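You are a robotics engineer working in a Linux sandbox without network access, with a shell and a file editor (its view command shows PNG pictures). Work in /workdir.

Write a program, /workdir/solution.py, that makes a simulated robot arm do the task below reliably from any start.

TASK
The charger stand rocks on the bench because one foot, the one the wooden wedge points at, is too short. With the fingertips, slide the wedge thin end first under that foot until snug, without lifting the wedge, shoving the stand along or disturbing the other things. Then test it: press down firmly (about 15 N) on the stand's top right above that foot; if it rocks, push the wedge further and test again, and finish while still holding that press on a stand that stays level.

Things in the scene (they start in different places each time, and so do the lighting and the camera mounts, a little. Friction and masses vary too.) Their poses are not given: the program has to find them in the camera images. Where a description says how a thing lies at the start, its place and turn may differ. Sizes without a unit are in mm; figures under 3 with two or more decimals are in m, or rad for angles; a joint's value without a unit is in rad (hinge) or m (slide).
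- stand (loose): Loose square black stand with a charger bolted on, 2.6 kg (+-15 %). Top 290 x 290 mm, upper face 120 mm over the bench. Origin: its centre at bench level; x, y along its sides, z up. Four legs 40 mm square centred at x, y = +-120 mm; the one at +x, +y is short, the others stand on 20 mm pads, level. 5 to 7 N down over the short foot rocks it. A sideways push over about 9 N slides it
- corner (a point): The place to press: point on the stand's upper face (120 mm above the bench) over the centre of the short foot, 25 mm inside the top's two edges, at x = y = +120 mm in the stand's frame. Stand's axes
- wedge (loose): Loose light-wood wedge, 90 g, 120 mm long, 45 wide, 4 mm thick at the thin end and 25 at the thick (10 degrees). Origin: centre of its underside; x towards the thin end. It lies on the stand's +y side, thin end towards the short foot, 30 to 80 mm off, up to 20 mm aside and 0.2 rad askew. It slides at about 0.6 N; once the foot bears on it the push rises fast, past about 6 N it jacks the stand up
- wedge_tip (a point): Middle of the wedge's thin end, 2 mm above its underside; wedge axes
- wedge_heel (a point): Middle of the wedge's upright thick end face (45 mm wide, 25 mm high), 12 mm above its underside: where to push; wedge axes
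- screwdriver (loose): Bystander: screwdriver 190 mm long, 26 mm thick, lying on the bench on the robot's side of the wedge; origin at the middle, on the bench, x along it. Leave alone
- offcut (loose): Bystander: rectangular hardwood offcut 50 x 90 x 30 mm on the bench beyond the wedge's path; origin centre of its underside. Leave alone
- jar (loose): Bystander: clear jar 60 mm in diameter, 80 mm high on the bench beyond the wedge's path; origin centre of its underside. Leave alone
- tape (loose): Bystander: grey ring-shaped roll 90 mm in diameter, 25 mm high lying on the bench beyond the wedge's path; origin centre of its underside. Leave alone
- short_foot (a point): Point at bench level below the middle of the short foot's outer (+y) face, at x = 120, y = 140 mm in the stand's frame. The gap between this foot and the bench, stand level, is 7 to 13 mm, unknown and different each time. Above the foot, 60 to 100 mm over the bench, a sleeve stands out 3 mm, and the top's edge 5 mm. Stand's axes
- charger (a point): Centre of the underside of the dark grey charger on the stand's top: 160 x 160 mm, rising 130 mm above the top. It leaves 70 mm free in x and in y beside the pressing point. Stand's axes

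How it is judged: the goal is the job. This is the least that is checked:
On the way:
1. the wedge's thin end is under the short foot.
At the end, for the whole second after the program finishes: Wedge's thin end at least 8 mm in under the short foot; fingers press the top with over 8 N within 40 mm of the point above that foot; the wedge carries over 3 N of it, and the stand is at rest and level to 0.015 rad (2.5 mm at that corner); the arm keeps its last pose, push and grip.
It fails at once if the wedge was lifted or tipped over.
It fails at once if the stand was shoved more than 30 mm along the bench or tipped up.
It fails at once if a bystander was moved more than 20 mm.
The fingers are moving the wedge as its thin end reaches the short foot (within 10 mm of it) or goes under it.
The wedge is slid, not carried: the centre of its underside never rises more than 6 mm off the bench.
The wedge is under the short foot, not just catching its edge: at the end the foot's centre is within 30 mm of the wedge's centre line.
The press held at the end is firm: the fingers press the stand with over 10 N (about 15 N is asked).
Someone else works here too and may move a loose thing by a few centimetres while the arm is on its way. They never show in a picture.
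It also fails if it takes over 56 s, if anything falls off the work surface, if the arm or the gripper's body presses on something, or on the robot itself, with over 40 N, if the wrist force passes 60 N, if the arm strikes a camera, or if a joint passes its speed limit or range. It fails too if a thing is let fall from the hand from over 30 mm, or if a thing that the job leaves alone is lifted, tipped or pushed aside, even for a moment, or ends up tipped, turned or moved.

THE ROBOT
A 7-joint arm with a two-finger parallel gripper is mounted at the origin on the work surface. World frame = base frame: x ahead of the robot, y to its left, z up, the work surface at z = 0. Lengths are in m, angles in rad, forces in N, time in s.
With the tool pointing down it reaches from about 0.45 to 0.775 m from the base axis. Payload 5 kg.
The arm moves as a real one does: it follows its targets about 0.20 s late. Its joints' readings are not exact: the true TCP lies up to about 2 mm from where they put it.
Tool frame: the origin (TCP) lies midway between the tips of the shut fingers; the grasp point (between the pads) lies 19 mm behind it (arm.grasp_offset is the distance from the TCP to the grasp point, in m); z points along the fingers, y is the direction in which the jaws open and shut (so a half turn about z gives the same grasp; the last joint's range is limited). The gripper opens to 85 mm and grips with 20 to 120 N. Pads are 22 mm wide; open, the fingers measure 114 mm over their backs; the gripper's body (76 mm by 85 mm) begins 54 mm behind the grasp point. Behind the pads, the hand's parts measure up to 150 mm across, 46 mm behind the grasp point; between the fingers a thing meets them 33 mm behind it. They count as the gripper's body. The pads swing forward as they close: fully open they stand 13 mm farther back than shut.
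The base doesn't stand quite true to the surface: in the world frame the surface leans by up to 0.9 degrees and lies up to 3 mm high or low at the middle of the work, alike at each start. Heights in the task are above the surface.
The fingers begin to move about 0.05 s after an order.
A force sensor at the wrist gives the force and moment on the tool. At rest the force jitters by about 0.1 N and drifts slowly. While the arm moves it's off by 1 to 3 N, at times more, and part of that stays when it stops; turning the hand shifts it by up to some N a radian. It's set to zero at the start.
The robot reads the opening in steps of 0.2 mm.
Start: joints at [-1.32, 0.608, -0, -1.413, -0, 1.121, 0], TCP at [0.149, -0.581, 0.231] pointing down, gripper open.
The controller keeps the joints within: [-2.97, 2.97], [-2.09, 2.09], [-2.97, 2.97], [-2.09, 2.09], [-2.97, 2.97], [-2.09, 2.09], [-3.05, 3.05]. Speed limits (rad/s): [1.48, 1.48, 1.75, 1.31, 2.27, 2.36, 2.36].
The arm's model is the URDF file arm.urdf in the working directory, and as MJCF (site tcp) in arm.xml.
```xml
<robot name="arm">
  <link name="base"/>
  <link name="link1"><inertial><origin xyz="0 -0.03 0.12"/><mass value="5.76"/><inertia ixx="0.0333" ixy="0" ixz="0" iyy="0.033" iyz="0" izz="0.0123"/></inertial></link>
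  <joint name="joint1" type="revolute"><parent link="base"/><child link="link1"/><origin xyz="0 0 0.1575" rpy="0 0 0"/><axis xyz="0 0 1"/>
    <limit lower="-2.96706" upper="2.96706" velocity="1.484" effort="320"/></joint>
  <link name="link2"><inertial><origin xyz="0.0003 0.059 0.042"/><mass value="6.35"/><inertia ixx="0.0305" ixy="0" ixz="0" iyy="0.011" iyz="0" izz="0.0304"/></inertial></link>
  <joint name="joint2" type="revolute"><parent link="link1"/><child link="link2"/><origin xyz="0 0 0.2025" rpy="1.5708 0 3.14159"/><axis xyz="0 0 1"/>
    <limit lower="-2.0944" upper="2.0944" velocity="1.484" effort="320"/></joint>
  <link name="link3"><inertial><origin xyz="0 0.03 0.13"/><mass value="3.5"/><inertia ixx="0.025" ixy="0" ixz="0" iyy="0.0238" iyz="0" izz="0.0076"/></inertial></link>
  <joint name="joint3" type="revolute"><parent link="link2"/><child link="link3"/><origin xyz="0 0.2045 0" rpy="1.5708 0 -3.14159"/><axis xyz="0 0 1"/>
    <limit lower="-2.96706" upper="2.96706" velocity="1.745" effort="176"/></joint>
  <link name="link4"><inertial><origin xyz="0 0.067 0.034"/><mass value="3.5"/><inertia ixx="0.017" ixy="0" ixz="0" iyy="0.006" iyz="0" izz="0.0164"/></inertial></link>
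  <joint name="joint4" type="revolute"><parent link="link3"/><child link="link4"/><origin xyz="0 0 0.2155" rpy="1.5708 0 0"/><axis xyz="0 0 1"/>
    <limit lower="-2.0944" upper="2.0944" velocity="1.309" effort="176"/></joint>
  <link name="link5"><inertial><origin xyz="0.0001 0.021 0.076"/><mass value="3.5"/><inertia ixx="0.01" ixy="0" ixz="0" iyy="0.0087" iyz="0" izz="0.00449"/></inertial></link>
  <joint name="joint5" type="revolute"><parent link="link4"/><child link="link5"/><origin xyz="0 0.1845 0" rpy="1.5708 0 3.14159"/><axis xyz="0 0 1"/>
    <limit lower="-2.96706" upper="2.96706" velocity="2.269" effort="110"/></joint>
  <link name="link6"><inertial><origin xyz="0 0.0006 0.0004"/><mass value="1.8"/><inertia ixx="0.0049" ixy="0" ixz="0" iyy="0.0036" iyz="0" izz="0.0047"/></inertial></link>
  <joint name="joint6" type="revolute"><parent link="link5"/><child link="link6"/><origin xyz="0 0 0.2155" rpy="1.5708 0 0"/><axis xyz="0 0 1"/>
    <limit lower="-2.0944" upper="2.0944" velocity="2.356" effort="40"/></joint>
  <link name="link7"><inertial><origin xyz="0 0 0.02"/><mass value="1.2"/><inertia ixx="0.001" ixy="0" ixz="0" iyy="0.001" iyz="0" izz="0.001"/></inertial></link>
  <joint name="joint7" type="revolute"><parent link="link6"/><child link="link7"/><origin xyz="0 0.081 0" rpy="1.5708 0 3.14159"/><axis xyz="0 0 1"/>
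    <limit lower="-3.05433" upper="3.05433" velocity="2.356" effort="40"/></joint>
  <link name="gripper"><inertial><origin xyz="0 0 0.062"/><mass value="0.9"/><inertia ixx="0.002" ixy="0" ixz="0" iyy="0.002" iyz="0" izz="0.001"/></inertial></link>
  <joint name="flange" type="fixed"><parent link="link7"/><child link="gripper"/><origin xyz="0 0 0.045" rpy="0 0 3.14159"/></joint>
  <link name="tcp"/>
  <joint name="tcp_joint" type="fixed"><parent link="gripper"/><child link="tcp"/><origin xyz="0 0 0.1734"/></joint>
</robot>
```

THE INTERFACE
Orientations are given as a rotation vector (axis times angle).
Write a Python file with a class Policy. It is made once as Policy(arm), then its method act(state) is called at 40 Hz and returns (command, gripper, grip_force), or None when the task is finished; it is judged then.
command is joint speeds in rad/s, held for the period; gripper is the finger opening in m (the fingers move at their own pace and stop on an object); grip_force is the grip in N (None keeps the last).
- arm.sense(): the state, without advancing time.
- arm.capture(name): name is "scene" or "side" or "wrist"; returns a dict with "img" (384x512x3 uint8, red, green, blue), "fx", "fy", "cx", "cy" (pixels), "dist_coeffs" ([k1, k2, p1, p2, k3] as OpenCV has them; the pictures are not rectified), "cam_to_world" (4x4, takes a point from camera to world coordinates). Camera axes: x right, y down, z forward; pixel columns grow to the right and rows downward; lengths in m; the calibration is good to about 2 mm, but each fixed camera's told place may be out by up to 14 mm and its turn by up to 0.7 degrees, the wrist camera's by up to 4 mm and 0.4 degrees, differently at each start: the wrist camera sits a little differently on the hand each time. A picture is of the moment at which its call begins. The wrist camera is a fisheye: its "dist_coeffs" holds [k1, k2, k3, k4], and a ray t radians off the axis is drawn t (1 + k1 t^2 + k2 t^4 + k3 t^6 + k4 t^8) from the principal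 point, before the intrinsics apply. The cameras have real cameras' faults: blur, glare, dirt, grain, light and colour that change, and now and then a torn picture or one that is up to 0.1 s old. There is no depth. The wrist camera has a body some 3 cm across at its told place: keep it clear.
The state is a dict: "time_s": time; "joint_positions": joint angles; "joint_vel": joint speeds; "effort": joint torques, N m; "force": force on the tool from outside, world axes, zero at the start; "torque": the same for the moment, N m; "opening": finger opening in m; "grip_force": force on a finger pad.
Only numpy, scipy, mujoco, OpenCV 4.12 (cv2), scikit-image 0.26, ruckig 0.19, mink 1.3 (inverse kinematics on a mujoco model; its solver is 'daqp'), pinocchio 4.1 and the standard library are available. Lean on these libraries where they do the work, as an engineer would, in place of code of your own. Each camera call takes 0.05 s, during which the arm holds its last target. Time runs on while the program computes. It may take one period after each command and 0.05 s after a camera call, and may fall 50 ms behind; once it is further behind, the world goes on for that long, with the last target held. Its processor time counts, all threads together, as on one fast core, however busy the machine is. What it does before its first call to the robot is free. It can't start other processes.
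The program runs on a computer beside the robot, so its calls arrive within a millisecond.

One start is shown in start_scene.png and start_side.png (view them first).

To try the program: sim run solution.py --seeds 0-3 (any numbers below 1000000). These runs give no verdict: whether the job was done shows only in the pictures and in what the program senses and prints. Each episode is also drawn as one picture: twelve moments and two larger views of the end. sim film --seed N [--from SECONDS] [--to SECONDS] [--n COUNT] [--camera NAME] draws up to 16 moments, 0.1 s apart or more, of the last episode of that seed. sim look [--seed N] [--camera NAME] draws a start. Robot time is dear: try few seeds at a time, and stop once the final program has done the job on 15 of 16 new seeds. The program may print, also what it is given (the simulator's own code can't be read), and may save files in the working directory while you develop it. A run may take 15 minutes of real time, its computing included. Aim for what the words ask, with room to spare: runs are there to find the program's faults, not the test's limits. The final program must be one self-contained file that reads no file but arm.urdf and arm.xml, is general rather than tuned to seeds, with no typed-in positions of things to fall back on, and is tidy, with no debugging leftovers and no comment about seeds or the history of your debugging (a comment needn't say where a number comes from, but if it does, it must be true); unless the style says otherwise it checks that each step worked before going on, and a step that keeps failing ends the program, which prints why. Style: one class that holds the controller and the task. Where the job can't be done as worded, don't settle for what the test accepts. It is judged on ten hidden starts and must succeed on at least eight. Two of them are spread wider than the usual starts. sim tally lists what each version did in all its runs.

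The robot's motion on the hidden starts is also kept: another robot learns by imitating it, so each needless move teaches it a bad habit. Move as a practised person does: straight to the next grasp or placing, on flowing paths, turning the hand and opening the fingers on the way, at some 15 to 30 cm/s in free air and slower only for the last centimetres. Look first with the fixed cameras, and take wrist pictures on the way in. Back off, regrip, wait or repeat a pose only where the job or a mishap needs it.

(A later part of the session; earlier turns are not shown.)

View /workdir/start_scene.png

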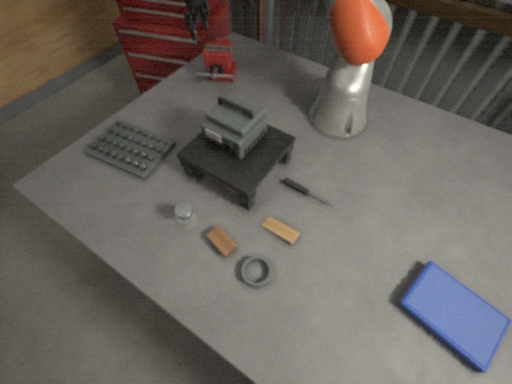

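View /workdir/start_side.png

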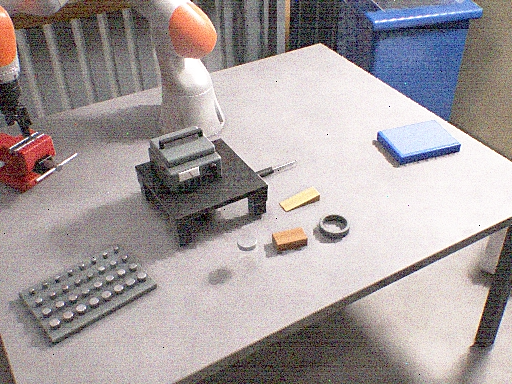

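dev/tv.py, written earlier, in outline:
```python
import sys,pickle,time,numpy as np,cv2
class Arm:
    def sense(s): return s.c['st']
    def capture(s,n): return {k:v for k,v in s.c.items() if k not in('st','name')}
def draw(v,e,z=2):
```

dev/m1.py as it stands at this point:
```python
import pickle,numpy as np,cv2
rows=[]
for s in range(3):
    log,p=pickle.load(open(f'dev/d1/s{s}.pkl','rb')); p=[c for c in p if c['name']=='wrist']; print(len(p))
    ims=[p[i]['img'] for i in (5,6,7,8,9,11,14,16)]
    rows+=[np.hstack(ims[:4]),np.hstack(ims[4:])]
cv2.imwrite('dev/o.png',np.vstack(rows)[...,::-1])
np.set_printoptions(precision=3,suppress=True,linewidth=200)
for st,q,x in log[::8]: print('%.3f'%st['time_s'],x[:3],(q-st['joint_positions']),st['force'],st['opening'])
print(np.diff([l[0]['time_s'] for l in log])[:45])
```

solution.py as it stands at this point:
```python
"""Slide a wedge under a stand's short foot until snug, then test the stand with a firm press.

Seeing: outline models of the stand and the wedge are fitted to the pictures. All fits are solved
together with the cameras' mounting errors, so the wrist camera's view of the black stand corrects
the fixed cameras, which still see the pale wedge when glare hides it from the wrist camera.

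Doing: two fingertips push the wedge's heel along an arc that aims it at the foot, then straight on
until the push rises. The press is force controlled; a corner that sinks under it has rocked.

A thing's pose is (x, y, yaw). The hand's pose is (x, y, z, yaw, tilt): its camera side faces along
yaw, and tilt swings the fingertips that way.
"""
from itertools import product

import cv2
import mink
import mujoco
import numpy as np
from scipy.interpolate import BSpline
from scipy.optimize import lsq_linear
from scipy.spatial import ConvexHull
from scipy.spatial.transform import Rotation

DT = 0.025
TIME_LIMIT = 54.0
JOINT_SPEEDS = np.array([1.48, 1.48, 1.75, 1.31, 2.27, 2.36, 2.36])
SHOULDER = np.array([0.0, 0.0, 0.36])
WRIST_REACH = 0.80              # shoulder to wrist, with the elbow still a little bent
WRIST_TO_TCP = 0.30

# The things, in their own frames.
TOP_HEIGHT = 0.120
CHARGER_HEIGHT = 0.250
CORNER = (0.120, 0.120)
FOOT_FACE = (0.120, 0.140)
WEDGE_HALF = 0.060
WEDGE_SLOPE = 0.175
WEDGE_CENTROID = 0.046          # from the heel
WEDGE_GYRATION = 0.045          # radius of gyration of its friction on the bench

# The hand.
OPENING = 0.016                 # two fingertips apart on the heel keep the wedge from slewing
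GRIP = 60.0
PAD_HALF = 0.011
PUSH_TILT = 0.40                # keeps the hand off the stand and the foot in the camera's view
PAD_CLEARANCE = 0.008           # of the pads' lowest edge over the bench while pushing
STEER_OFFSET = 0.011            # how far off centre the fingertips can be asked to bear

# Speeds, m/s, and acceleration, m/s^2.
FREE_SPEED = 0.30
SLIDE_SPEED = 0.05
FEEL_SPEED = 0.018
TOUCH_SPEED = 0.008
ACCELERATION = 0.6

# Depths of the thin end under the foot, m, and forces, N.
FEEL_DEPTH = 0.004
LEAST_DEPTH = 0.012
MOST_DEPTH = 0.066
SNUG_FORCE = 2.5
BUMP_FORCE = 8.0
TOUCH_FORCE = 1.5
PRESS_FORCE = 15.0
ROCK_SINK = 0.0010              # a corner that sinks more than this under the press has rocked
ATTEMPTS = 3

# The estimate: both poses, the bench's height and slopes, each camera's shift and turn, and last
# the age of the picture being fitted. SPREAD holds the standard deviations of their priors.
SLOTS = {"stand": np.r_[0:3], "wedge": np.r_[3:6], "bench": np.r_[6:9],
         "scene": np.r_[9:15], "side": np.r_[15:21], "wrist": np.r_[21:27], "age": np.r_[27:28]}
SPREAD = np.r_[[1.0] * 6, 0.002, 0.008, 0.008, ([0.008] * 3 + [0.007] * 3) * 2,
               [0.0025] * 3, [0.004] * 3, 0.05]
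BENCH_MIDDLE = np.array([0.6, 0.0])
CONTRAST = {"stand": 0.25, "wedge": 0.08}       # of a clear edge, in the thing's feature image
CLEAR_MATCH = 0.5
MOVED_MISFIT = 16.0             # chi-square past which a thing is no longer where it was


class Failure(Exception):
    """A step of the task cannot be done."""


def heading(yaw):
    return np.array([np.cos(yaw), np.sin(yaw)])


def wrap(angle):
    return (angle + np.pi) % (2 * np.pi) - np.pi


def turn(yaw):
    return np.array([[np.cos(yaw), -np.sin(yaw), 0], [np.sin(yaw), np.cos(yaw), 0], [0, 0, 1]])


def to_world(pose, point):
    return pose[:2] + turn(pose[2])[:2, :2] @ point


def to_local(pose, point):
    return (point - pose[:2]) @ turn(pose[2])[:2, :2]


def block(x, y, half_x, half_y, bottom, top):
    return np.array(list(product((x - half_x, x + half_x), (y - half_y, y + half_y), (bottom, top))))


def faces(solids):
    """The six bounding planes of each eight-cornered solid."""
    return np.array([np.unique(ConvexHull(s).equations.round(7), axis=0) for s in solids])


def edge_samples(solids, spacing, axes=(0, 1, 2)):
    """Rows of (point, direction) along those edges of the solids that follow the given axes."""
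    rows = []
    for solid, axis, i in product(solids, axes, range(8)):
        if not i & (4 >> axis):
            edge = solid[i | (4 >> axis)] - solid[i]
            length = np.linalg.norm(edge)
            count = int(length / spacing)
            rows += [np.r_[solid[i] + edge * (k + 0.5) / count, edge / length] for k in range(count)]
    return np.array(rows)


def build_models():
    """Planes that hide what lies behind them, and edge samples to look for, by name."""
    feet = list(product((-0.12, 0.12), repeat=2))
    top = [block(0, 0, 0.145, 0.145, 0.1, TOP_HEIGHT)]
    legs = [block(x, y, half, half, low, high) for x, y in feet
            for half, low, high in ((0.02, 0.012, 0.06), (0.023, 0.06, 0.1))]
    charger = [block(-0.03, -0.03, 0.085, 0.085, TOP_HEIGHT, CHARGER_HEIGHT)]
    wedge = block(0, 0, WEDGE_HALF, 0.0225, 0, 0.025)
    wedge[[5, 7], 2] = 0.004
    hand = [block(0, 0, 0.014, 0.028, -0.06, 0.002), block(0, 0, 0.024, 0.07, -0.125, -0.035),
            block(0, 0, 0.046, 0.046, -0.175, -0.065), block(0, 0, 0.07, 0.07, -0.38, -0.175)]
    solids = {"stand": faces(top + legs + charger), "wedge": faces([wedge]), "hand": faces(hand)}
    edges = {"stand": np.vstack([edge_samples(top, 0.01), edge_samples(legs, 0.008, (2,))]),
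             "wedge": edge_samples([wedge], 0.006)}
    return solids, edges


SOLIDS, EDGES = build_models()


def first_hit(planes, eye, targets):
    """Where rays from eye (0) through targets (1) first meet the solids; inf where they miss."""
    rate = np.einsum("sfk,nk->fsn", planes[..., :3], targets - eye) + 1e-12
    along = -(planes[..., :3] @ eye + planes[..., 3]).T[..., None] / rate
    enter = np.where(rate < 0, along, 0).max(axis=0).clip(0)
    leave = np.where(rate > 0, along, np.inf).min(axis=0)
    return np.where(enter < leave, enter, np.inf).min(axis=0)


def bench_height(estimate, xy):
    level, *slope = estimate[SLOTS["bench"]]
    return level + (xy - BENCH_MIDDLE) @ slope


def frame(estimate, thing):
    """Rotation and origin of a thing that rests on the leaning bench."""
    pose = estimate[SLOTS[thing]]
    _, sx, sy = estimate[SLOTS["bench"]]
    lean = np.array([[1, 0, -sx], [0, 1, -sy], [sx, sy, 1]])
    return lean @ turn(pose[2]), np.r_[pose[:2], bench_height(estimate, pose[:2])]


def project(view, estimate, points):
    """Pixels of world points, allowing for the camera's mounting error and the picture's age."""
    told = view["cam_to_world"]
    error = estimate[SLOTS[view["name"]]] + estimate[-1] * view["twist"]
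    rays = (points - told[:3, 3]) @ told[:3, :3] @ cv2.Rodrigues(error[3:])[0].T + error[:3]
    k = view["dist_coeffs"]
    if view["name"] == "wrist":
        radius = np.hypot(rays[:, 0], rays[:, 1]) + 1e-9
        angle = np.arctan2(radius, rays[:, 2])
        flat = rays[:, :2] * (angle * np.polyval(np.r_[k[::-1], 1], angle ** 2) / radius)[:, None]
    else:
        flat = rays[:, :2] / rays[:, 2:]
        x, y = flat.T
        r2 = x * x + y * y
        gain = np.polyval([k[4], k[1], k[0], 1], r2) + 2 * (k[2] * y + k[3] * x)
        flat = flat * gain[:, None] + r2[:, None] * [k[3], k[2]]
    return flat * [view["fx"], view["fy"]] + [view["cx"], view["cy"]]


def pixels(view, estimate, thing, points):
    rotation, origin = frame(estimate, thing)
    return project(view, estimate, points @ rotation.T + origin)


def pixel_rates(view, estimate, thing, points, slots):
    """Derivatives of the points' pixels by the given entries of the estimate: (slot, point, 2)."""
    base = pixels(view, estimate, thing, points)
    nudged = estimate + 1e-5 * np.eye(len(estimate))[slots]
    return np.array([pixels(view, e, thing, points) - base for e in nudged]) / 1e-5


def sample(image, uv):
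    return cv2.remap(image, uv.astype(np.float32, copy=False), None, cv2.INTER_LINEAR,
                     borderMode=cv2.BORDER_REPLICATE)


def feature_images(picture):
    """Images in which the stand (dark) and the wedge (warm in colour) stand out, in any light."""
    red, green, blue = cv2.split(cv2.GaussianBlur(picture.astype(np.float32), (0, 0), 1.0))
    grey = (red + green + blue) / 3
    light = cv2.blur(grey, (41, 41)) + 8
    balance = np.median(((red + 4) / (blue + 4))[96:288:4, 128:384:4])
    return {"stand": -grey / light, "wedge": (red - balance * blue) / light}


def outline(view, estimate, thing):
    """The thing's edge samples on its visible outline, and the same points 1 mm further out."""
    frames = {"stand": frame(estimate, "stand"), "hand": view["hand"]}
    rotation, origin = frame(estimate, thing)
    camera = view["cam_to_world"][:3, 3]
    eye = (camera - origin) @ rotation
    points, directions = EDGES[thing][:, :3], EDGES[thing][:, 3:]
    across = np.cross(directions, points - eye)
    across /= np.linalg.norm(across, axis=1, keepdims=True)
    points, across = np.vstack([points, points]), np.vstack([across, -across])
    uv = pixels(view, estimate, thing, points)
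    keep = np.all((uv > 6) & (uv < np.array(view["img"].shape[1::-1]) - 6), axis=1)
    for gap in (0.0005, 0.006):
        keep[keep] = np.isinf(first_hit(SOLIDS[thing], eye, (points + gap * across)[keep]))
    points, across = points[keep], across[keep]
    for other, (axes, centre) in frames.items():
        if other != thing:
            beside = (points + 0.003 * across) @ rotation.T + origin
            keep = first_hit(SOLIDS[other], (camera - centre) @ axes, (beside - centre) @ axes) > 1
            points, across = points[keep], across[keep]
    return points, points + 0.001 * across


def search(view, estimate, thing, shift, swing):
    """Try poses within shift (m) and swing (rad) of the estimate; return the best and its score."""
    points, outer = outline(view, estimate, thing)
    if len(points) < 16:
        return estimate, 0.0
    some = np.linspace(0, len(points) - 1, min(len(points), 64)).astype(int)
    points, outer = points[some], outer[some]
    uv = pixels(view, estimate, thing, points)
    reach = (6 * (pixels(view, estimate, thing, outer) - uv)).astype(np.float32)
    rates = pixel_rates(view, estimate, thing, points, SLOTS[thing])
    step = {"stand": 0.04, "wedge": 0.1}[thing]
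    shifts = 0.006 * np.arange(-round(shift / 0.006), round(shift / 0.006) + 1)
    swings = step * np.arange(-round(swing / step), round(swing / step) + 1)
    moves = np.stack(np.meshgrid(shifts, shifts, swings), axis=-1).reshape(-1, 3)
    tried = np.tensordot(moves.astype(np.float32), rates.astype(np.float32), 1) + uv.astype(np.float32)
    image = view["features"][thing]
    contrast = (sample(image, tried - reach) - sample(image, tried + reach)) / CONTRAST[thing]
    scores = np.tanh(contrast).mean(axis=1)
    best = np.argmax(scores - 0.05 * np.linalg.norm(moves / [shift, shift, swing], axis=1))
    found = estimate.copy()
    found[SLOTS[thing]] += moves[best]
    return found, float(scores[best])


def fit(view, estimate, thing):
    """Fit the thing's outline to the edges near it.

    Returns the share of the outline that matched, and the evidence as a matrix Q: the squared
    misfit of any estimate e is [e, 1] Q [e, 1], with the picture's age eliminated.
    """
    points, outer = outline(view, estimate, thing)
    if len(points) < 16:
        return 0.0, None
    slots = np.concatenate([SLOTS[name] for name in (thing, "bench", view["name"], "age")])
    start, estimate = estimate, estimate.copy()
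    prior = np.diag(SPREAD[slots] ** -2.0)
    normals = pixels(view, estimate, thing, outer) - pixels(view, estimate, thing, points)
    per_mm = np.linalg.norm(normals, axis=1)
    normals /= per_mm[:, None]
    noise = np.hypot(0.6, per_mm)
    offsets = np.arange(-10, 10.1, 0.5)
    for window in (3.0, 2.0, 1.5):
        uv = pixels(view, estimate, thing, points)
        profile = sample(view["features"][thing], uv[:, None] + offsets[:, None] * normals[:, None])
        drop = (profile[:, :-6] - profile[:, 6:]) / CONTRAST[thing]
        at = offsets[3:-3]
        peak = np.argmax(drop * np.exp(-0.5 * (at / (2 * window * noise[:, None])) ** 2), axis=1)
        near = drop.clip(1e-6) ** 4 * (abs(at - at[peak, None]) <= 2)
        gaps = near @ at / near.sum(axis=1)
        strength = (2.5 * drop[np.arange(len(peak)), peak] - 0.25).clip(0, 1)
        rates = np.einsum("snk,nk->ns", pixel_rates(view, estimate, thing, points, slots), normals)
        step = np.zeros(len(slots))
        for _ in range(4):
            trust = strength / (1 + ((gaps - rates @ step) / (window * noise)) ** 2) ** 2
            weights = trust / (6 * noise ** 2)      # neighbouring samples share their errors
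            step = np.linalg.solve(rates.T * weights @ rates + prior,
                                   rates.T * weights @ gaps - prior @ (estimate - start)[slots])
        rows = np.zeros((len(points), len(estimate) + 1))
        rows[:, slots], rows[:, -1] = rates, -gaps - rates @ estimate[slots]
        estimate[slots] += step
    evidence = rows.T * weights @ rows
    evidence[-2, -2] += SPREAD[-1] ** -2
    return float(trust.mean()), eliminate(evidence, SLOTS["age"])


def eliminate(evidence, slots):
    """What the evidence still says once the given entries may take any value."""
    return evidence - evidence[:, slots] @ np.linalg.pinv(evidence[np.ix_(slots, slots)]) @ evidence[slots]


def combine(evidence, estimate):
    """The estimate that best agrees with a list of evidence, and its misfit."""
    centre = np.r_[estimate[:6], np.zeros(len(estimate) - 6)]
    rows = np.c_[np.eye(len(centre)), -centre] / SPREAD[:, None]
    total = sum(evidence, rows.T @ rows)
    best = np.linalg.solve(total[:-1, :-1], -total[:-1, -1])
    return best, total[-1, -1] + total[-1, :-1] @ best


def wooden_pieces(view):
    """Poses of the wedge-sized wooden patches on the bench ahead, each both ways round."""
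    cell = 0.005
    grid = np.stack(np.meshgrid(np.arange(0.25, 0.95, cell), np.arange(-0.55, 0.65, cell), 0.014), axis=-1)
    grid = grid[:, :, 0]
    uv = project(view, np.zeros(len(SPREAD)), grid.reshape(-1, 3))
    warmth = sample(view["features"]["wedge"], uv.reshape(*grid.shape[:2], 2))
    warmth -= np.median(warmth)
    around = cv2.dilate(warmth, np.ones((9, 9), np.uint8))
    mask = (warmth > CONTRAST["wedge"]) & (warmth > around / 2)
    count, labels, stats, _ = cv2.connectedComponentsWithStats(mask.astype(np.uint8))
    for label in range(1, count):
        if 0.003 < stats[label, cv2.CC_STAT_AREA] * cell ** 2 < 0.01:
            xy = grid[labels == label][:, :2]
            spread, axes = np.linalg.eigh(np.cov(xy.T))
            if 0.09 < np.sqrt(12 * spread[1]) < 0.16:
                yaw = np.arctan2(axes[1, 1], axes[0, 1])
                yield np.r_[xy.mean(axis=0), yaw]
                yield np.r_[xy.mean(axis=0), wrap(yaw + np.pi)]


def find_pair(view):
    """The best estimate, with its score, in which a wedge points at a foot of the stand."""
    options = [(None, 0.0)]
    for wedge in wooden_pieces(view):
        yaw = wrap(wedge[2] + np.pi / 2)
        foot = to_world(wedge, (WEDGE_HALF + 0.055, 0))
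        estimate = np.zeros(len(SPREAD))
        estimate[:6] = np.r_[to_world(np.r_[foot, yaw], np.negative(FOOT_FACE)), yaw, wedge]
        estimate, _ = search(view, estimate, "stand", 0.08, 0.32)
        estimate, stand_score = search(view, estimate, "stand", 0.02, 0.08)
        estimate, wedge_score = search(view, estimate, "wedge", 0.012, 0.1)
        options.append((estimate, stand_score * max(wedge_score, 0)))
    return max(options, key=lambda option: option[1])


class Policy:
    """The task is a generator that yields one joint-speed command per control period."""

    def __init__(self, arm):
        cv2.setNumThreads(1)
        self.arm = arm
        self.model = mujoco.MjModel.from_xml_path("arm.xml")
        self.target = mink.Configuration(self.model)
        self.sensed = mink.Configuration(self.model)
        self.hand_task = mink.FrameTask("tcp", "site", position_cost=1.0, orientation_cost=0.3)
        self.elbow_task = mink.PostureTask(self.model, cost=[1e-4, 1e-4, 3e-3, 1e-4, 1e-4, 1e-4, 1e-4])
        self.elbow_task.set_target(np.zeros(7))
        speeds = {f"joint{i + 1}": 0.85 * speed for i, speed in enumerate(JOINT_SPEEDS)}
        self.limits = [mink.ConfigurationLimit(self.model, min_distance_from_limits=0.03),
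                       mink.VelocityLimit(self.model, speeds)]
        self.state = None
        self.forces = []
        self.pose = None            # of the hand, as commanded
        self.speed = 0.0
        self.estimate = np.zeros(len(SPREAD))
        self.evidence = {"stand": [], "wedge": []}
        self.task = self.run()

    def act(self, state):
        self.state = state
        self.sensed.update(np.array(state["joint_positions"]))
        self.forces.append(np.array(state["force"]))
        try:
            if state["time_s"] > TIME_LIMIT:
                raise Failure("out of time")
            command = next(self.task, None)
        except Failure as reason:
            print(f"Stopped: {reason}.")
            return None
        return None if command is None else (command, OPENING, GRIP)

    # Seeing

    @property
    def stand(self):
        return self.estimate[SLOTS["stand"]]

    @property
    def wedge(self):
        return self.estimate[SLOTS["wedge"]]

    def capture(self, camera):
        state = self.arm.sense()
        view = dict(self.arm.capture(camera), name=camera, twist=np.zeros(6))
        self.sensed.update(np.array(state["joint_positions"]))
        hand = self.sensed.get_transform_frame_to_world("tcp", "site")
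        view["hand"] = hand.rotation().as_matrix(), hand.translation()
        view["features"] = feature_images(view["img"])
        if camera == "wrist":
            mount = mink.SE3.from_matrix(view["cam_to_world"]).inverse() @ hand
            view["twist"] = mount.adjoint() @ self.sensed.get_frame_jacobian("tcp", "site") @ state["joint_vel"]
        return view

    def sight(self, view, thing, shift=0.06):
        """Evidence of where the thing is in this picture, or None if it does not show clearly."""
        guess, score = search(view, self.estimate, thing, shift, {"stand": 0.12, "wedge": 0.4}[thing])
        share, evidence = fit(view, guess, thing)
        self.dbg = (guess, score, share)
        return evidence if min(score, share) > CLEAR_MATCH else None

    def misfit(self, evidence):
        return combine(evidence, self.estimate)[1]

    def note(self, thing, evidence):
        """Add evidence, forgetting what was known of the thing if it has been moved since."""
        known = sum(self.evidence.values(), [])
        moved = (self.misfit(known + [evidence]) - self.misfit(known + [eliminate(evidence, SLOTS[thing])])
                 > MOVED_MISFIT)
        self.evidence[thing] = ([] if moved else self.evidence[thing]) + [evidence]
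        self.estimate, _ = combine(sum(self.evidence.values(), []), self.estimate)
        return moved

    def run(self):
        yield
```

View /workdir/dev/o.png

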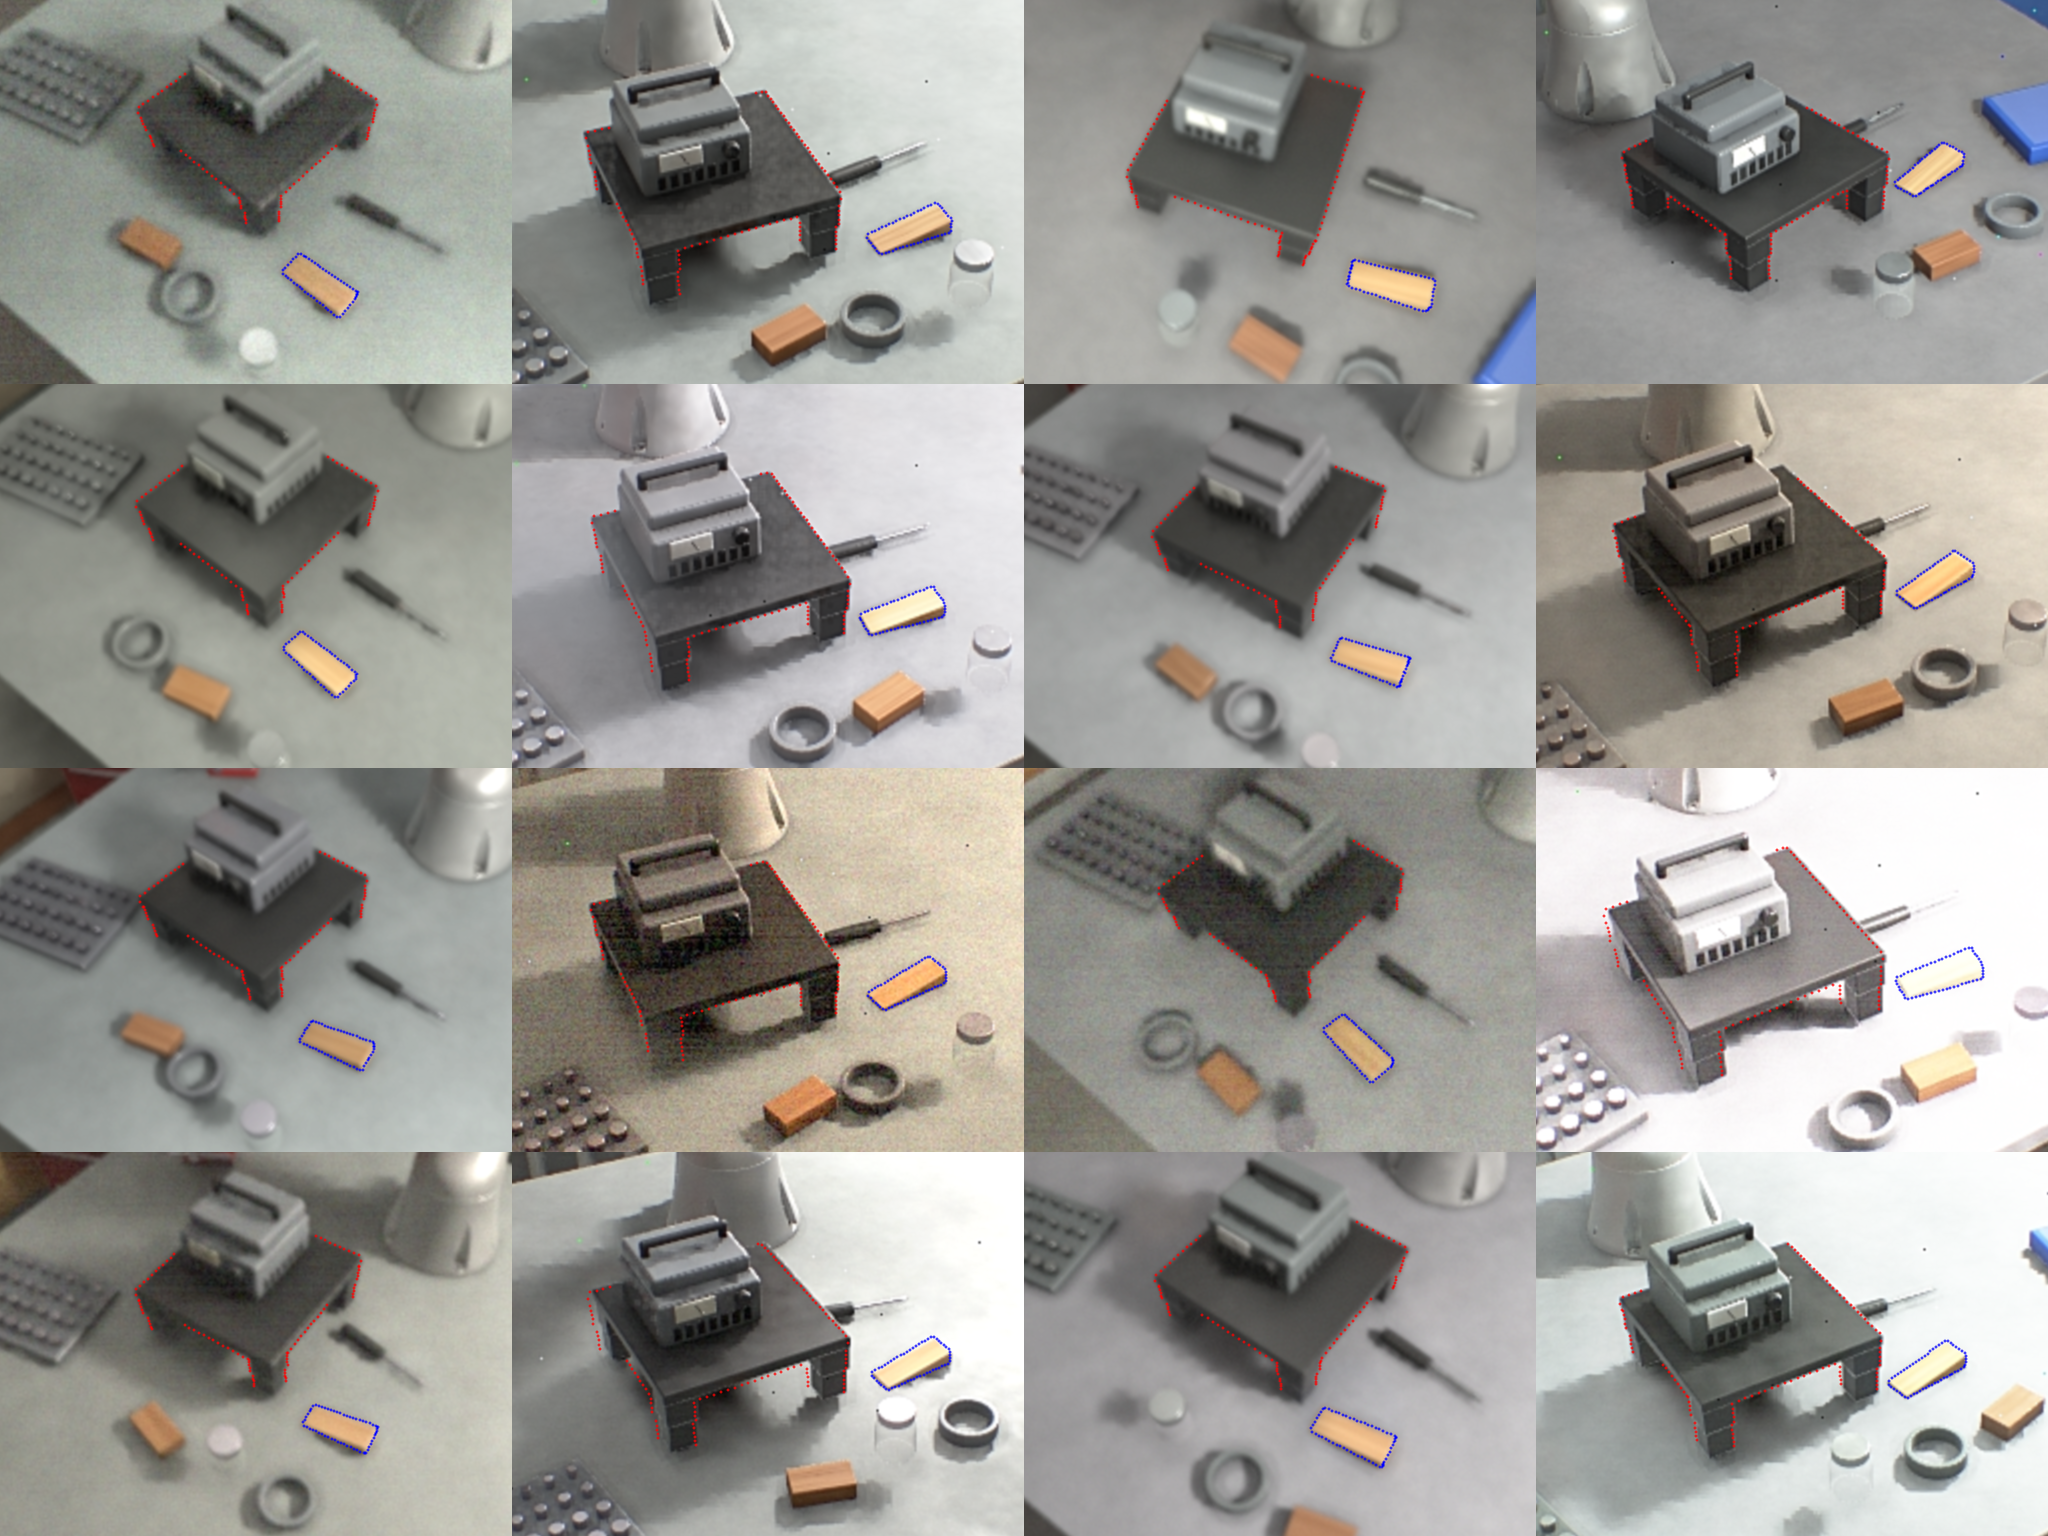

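```bash
cd /workdir && sed -i 's/CONTRAST = {"stand": 0.25/CONTRAST = {"stand": 0.18/' solution.py && cat > dev/tw.py <<'E'
from tv import *
ims=[]
for s in range(3):
    log,cs=pickle.load(open(f'dev/d1/s{s}.pkl','rb')); arm=Arm(); P=S.Policy(arm)
    for i,c in enumerate(cs):
        if 2<=i<7: continue
        arm.c=c; v=P.capture(c['name'])
        if i==0: P.estimate=S.find_pair(v)[0]
        o=''
        for th in('stand','wedge'):
            t=time.process_time();ev=P.sight(v,th); m=None; a=np.zeros(3)
            if ev is not None:
                m=P.note(th,ev); a=S.combine([ev],P.estimate)[0][S.SLOTS[th]]
            o+=' | %s %.2f %.2f %-5s %s %.3f'%(th,*P.dbg[1:],m,a,time.process_time()-t)
        print(s,'%.2f'%c['st']['time_s'],v['name'],'v=%.2f'%np.linalg.norm(v['twist'][:3]),o,P.estimate[:9])
        if i in(7,9,11,13): ims.append(draw(v,P.estimate))
    print(P.estimate[9:])
sheet(ims)
E
OMP_NUM_THREADS=1 python dev/tw.py
```

View /workdir/dev/o.png

```text
0 0.00 scene v=0.00  | stand 0.70 0.71 False [ 0.4851 -0.1591 -0.1196] 0.015 | wedge 1.00 0.88 False [ 0.6507  0.0855 -1.6573] 0.013 [ 0.485  -0.1591 -0.1196  0.6518  0.0861 -1.6567 -0.0001 -0.0012 -0.0008]
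0 0.05 side v=0.00  | stand 0.75 0.63 False [ 0.4695 -0.1399 -0.1022] 0.017 | wedge 1.00 0.73 False [ 0.6344  0.1035 -1.6508] 0.014 [ 0.4791 -0.1505 -0.1103  0.6447  0.0944 -1.6517 -0.0003 -0.001  -0.004 ]
0 3.33 wrist v=0.30  | stand 0.32 0.38 None  [0. 0. 0.] 0.016 | wedge 0.08 0.00 None  [0. 0. 0.] 0.013 [ 0.4791 -0.1505 -0.1103  0.6447  0.0944 -1.6517 -0.0003 -0.001  -0.004 ]
0 3.88 wrist v=0.16  | stand 0.61 0.65 False [ 0.5013 -0.1603 -0.1096] 0.015 | wedge 0.07 0.00 None  [0. 0. 0.] 0.014 [ 0.4984 -0.1586 -0.11    0.6628  0.0861 -1.649  -0.0008  0.0027 -0.0055]
0 4.42 wrist v=0.06  | stand 0.79 0.84 False [ 0.5007 -0.1577 -0.1186] 0.015 | wedge 0.00 0.00 None  [0. 0. 0.] 0.015 [ 0.4987 -0.157  -0.1121  0.6634  0.0874 -1.6504 -0.0009  0.0046 -0.0044]
0 4.85 wrist v=0.07  | stand 0.81 0.86 False [ 0.5007 -0.1576 -0.1175] 0.015 | wedge 0.00 0.00 None  [0. 0. 0.] 0.014 [ 0.4987 -0.1567 -0.1127  0.6635  0.0875 -1.651  -0.0008  0.0052 -0.0037]
0 5.28 wrist v=0.15  | stand 0.80 0.62 False [ 0.497  -0.1596 -0.1449] 0.014 | wedge 0.00 0.00 None  [0. 0. 0.] 0.015 [ 0.4987 -0.1568 -0.1144  0.6636  0.0872 -1.6524 -0.0006  0.0081 -0.0029]
0 5.70 wrist v=0.16  | stand 0.82 0.74 False [ 0.5024 -0.1544 -0.1049] 0.012 | wedge 0.01 0.02 None  [0. 0. 0.] 0.014 [ 0.4983 -0.1559 -0.115   0.6635  0.0879 -1.653  -0.0006  0.0083 -0.0019]
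0 6.12 wrist v=0.08  | stand 0.86 0.73 False [ 0.5023 -0.155  -0.1048] 0.011 | wedge 0.21 0.25 None  [0. 0. 0.] 0.017 [ 0.4983 -0.1557 -0.1151  0.6634  0.0881 -1.6532 -0.0006  0.0082 -0.0015]
0 6.67 wrist v=0.00  | stand 0.00 0.00 None  [0. 0. 0.] 0.002 | wedge 0.26 0.30 None  [0. 0. 0.] 0.016 [ 0.4983 -0.1557 -0.1151  0.6634  0.0881 -1.6532 -0.0006  0.0082 -0.0015]
0 8.30 wrist v=0.04  | stand 0.83 0.72 False [ 0.5028 -0.1552 -0.0997] 0.011 | wedge 0.11 0.05 None  [0. 0. 0.] 0.015 [ 0.4982 -0.1556 -0.1148  0.6633  0.0882 -1.6531 -0.0006  0.0082 -0.0015]
0 9.35 wrist v=0.05  | stand 0.75 0.75 False [ 0.501  -0.1564 -0.1074] 0.013 | wedge 0.11 0.00 None  [0. 0. 0.] 0.012 [ 0.4978 -0.1555 -0.1147  0.663   0.0882 -1.6535  0.0002  0.0081 -0.0006]
0 10.40 wrist v=0.01  | stand 0.39 0.40 None  [0. 0. 0.] 0.013 | wedge 0.14 0.00 None  [0. 0. 0.] 0.005 [ 0.4978 -0.1555 -0.1147  0.663   0.0882 -1.6535  0.0002  0.0081 -0.0006]
0 10.95 wrist v=0.00  | stand 0.58 0.60 True  [ 0.5069 -0.1625 -0.0576] 0.014 | wedge 0.17 0.00 None  [0. 0. 0.] 0.005 [ 0.5069 -0.1625 -0.0579  0.6476  0.0895 -1.655  -0.0012  0.0032 -0.0017]
[-0.003   0.0006  0.0011 -0.0002 -0.0021  0.0005  0.0013 -0.0016  0.0022  0.0014  0.0015 -0.0003 -0.      0.0002  0.0017 -0.0001 -0.0008  0.0001  0.    ]
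1 0.00 scene v=0.00  | stand 0.87 0.95 False [0.4743 0.0304 0.1856] 0.016 | wedge 1.00 0.99 False [ 0.5459  0.3188 -1.3555] 0.013 [ 0.4744  0.0303  0.1856  0.5391  0.3184 -1.3565 -0.0006  0.0013 -0.0006]
1 0.05 side v=0.00  | stand 0.75 0.70 False [0.4604 0.0412 0.1776] 0.016 | wedge 1.00 0.96 False [ 0.5349  0.3235 -1.3761] 0.015 [ 0.4683  0.0335  0.1807  0.5342  0.3223 -1.365  -0.0008  0.0019 -0.0041]
1 3.33 wrist v=0.39  | stand 0.76 0.67 False [0.473  0.0319 0.1961] 0.016 | wedge 0.41 0.38 None  [0. 0. 0.] 0.011 [ 0.4718  0.0312  0.1874  0.5365  0.3206 -1.3613 -0.0009  0.0025 -0.0056]
1 3.88 wrist v=0.18  | stand 0.76 0.77 True  [0.4776 0.0292 0.1863] 0.016 | wedge 0.56 0.47 None  [0. 0. 0.] 0.016 [ 0.4776  0.0294  0.186   0.5433  0.3193 -1.3638 -0.0005  0.003  -0.0022]
1 4.42 wrist v=0.06  | stand 0.92 0.76 False [0.4779 0.0311 0.1849] 0.016 | wedge 0.54 0.50 False [ 0.5381  0.3248 -1.3581] 0.017 [ 0.4782  0.0304  0.1853  0.5382  0.3238 -1.3617 -0.0009  0.0047 -0.002 ]
1 4.85 wrist v=0.07  | stand 0.89 0.74 False [0.4777 0.0311 0.1834] 0.016 | wedge 0.52 0.50 False [ 0.5384  0.3247 -1.3614] 0.017 [ 0.4782  0.0306  0.1851  0.5384  0.3237 -1.3625 -0.0008  0.0051 -0.0008]
1 5.28 wrist v=0.15  | stand 0.90 0.66 False [0.476  0.0286 0.165 ] 0.015 | wedge 0.45 0.38 None  [0. 0. 0.] 0.015 [ 0.4783  0.0303  0.1827  0.5385  0.3236 -1.363  -0.0007  0.0073  0.0005]
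1 5.70 wrist v=0.16  | stand 0.94 0.75 False [0.4775 0.0318 0.1795] 0.017 | wedge 0.63 0.63 False [ 0.5403  0.3244 -1.3583] 0.018 [ 0.479   0.0309  0.1825  0.5401  0.3238 -1.3627 -0.0006  0.0095  0.0026]
1 6.12 wrist v=0.08  | stand 1.00 0.00 None  [0. 0. 0.] 0.006 | wedge 0.85 0.62 False [ 0.5417  0.3239 -1.3601] 0.018 [ 0.4801  0.0312  0.184   0.5416  0.3237 -1.363  -0.0005  0.0116  0.006 ]
1 6.67 wrist v=0.00  | stand 0.00 0.00 None  [0. 0. 0.] 0.002 | wedge 0.90 0.67 False [ 0.5418  0.3237 -1.362 ] 0.017 [ 0.4807  0.0316  0.1857  0.5423  0.3235 -1.3638 -0.0002  0.0133  0.0098]
1 8.30 wrist v=0.04  | stand 0.92 0.63 False [0.4778 0.0321 0.1832] 0.012 | wedge 0.58 0.70 False [ 0.5411  0.3252 -1.3578] 0.015 [ 0.4806  0.032   0.1868  0.5423  0.3237 -1.3631 -0.      0.0135  0.0124]
1 9.35 wrist v=0.05  | stand 0.88 0.68 False [0.4785 0.0334 0.1935] 0.014 | wedge 0.43 0.39 None  [0. 0. 0.] 0.013 [ 0.4802  0.0321  0.1876  0.5421  0.3237 -1.364  -0.0001  0.0131  0.0125]
1 10.40 wrist v=0.02  | stand 0.73 0.69 False [0.4783 0.0333 0.1948] 0.014 | wedge 0.57 0.00 None  [0. 0. 0.] 0.005 [ 0.4797  0.0329  0.1886  0.5419  0.3238 -1.3655 -0.0003  0.0134  0.0133]
1 10.95 wrist v=0.00  | stand 0.75 0.70 False [0.4782 0.0333 0.1946] 0.014 | wedge 0.75 0.00 None  [0. 0. 0.] 0.005 [ 0.4793  0.0335  0.1889  0.5417  0.3239 -1.3665 -0.0005  0.0134  0.0139]
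[-0.0041  0.003   0.0034 -0.0017 -0.0035  0.0008 -0.0011  0.0009  0.0015 -0.0028 -0.002   0.0019  0.0001  0.0003  0.0001 -0.0017  0.0037 -0.0038  0.    ]
2 0.00 scene v=0.00  | stand 0.69 0.68 False [ 0.5119 -0.138  -0.0929] 0.017 | wedge 1.00 0.89 False [ 0.6657  0.095  -1.7392] 0.015 [ 0.5117 -0.1381 -0.0928  0.6608  0.0905 -1.7402 -0.0007 -0.0004  0.0019]
2 0.05 side v=0.00  | stand 0.69 0.59 False [ 0.5195 -0.1291 -0.0967] 0.016 | wedge 0.99 0.90 False [ 0.6853  0.092  -1.7343] 0.016 [ 0.514  -0.1355 -0.0932  0.6635  0.0931 -1.7386 -0.001   0.0039  0.0007]
2 3.33 wrist v=0.31  | stand 0.60 0.54 False [ 0.5184 -0.1494 -0.0856] 0.015 | wedge 0.08 0.00 None  [0. 0. 0.] 0.019 [ 0.5195 -0.1426 -0.0912  0.6685  0.0861 -1.7371 -0.0016  0.0055  0.0006]
2 3.88 wrist v=0.17  | stand 0.82 0.92 False [ 0.5204 -0.1424 -0.0881] 0.017 | wedge 0.00 0.00 None  [0. 0. 0.] 0.023 [ 0.52   -0.1399 -0.0904  0.6689  0.089  -1.7366 -0.0019  0.0044  0.0004]
2 4.42 wrist v=0.06  | stand 0.91 0.91 False [ 0.5204 -0.1418 -0.0926] 0.015 | wedge 0.01 0.04 None  [0. 0. 0.] 0.019 [ 0.5201 -0.1403 -0.0911  0.669   0.0884 -1.737  -0.0016  0.0045  0.0006]
2 4.85 wrist v=0.07  | stand 0.86 0.90 False [ 0.5203 -0.1418 -0.0935] 0.015 | wedge 0.06 0.00 None  [0. 0. 0.] 0.020 [ 0.5202 -0.1403 -0.0914  0.6692  0.0884 -1.7372 -0.0015  0.0047  0.0008]
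2 5.28 wrist v=0.15  | stand 0.78 0.74 False [ 0.5184 -0.1435 -0.1072] 0.019 | wedge 0.15 0.19 None  [0. 0. 0.] 0.014 [ 0.5203 -0.1406 -0.0919  0.6693  0.088  -1.7377 -0.0014  0.0067  0.0008]
2 5.70 wrist v=0.16  | stand 0.85 0.79 False [ 0.522  -0.1401 -0.0856] 0.014 | wedge 0.84 0.62 False [ 0.6697  0.0785 -1.7534] 0.027 [ 0.5207 -0.1411 -0.0931  0.6705  0.0846 -1.7499 -0.0012  0.0055  0.0013]
2 6.12 wrist v=0.08  | stand 0.84 0.88 False [ 0.5226 -0.14   -0.0816] 0.010 | wedge 1.00 0.93 False [ 0.6714  0.0877 -1.7507] 0.020 [ 0.5208 -0.1403 -0.0921  0.6709  0.087  -1.7511 -0.0013  0.0071  0.0025]
2 6.67 wrist v=0.00  | stand 0.00 0.00 None  [0. 0. 0.] 0.003 | wedge 1.00 0.96 False [ 0.6713  0.0871 -1.7502] 0.020 [ 0.5207 -0.1402 -0.092   0.6709  0.0874 -1.7509 -0.0014  0.0073  0.0029]
2 8.30 wrist v=0.04  | stand 0.85 0.82 False [ 0.5224 -0.1405 -0.0827] 0.017 | wedge 0.89 0.78 False [ 0.6712  0.0853 -1.7541] 0.016 [ 0.5208 -0.1403 -0.0918  0.6709  0.0873 -1.7515 -0.0014  0.0072  0.0029]
2 9.35 wrist v=0.05  | stand 0.78 0.79 False [ 0.5218 -0.1409 -0.0853] 0.018 | wedge 0.51 0.54 False [ 0.6731  0.0874 -1.7814] 0.016 [ 0.5208 -0.1403 -0.0919  0.671   0.0876 -1.7505 -0.0011  0.0066  0.0038]
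2 10.40 wrist v=0.01  | stand 0.52 0.52 True  [ 0.5287 -0.1464 -0.0325] 0.015 | wedge 0.17 0.10 None  [0. 0. 0.] 0.022 [ 0.5292 -0.1453 -0.0301  0.6712  0.087  -1.7502 -0.001   0.0025  0.0026]
2 10.95 wrist v=0.00  | stand 0.54 0.51 False [ 0.5288 -0.1465 -0.0309] 0.013 | wedge 0.18 0.11 None  [0. 0. 0.] 0.010 [ 0.5292 -0.1454 -0.0306  0.6712  0.087  -1.7505 -0.0012  0.004   0.0024]
[ 0.006   0.002   0.0029 -0.0014  0.0039 -0.0013  0.0033  0.0041  0.0011 -0.0059  0.0043 -0.0004 -0.0001 -0.0005  0.0011  0.0014 -0.001   0.0012 -0.    ]
```

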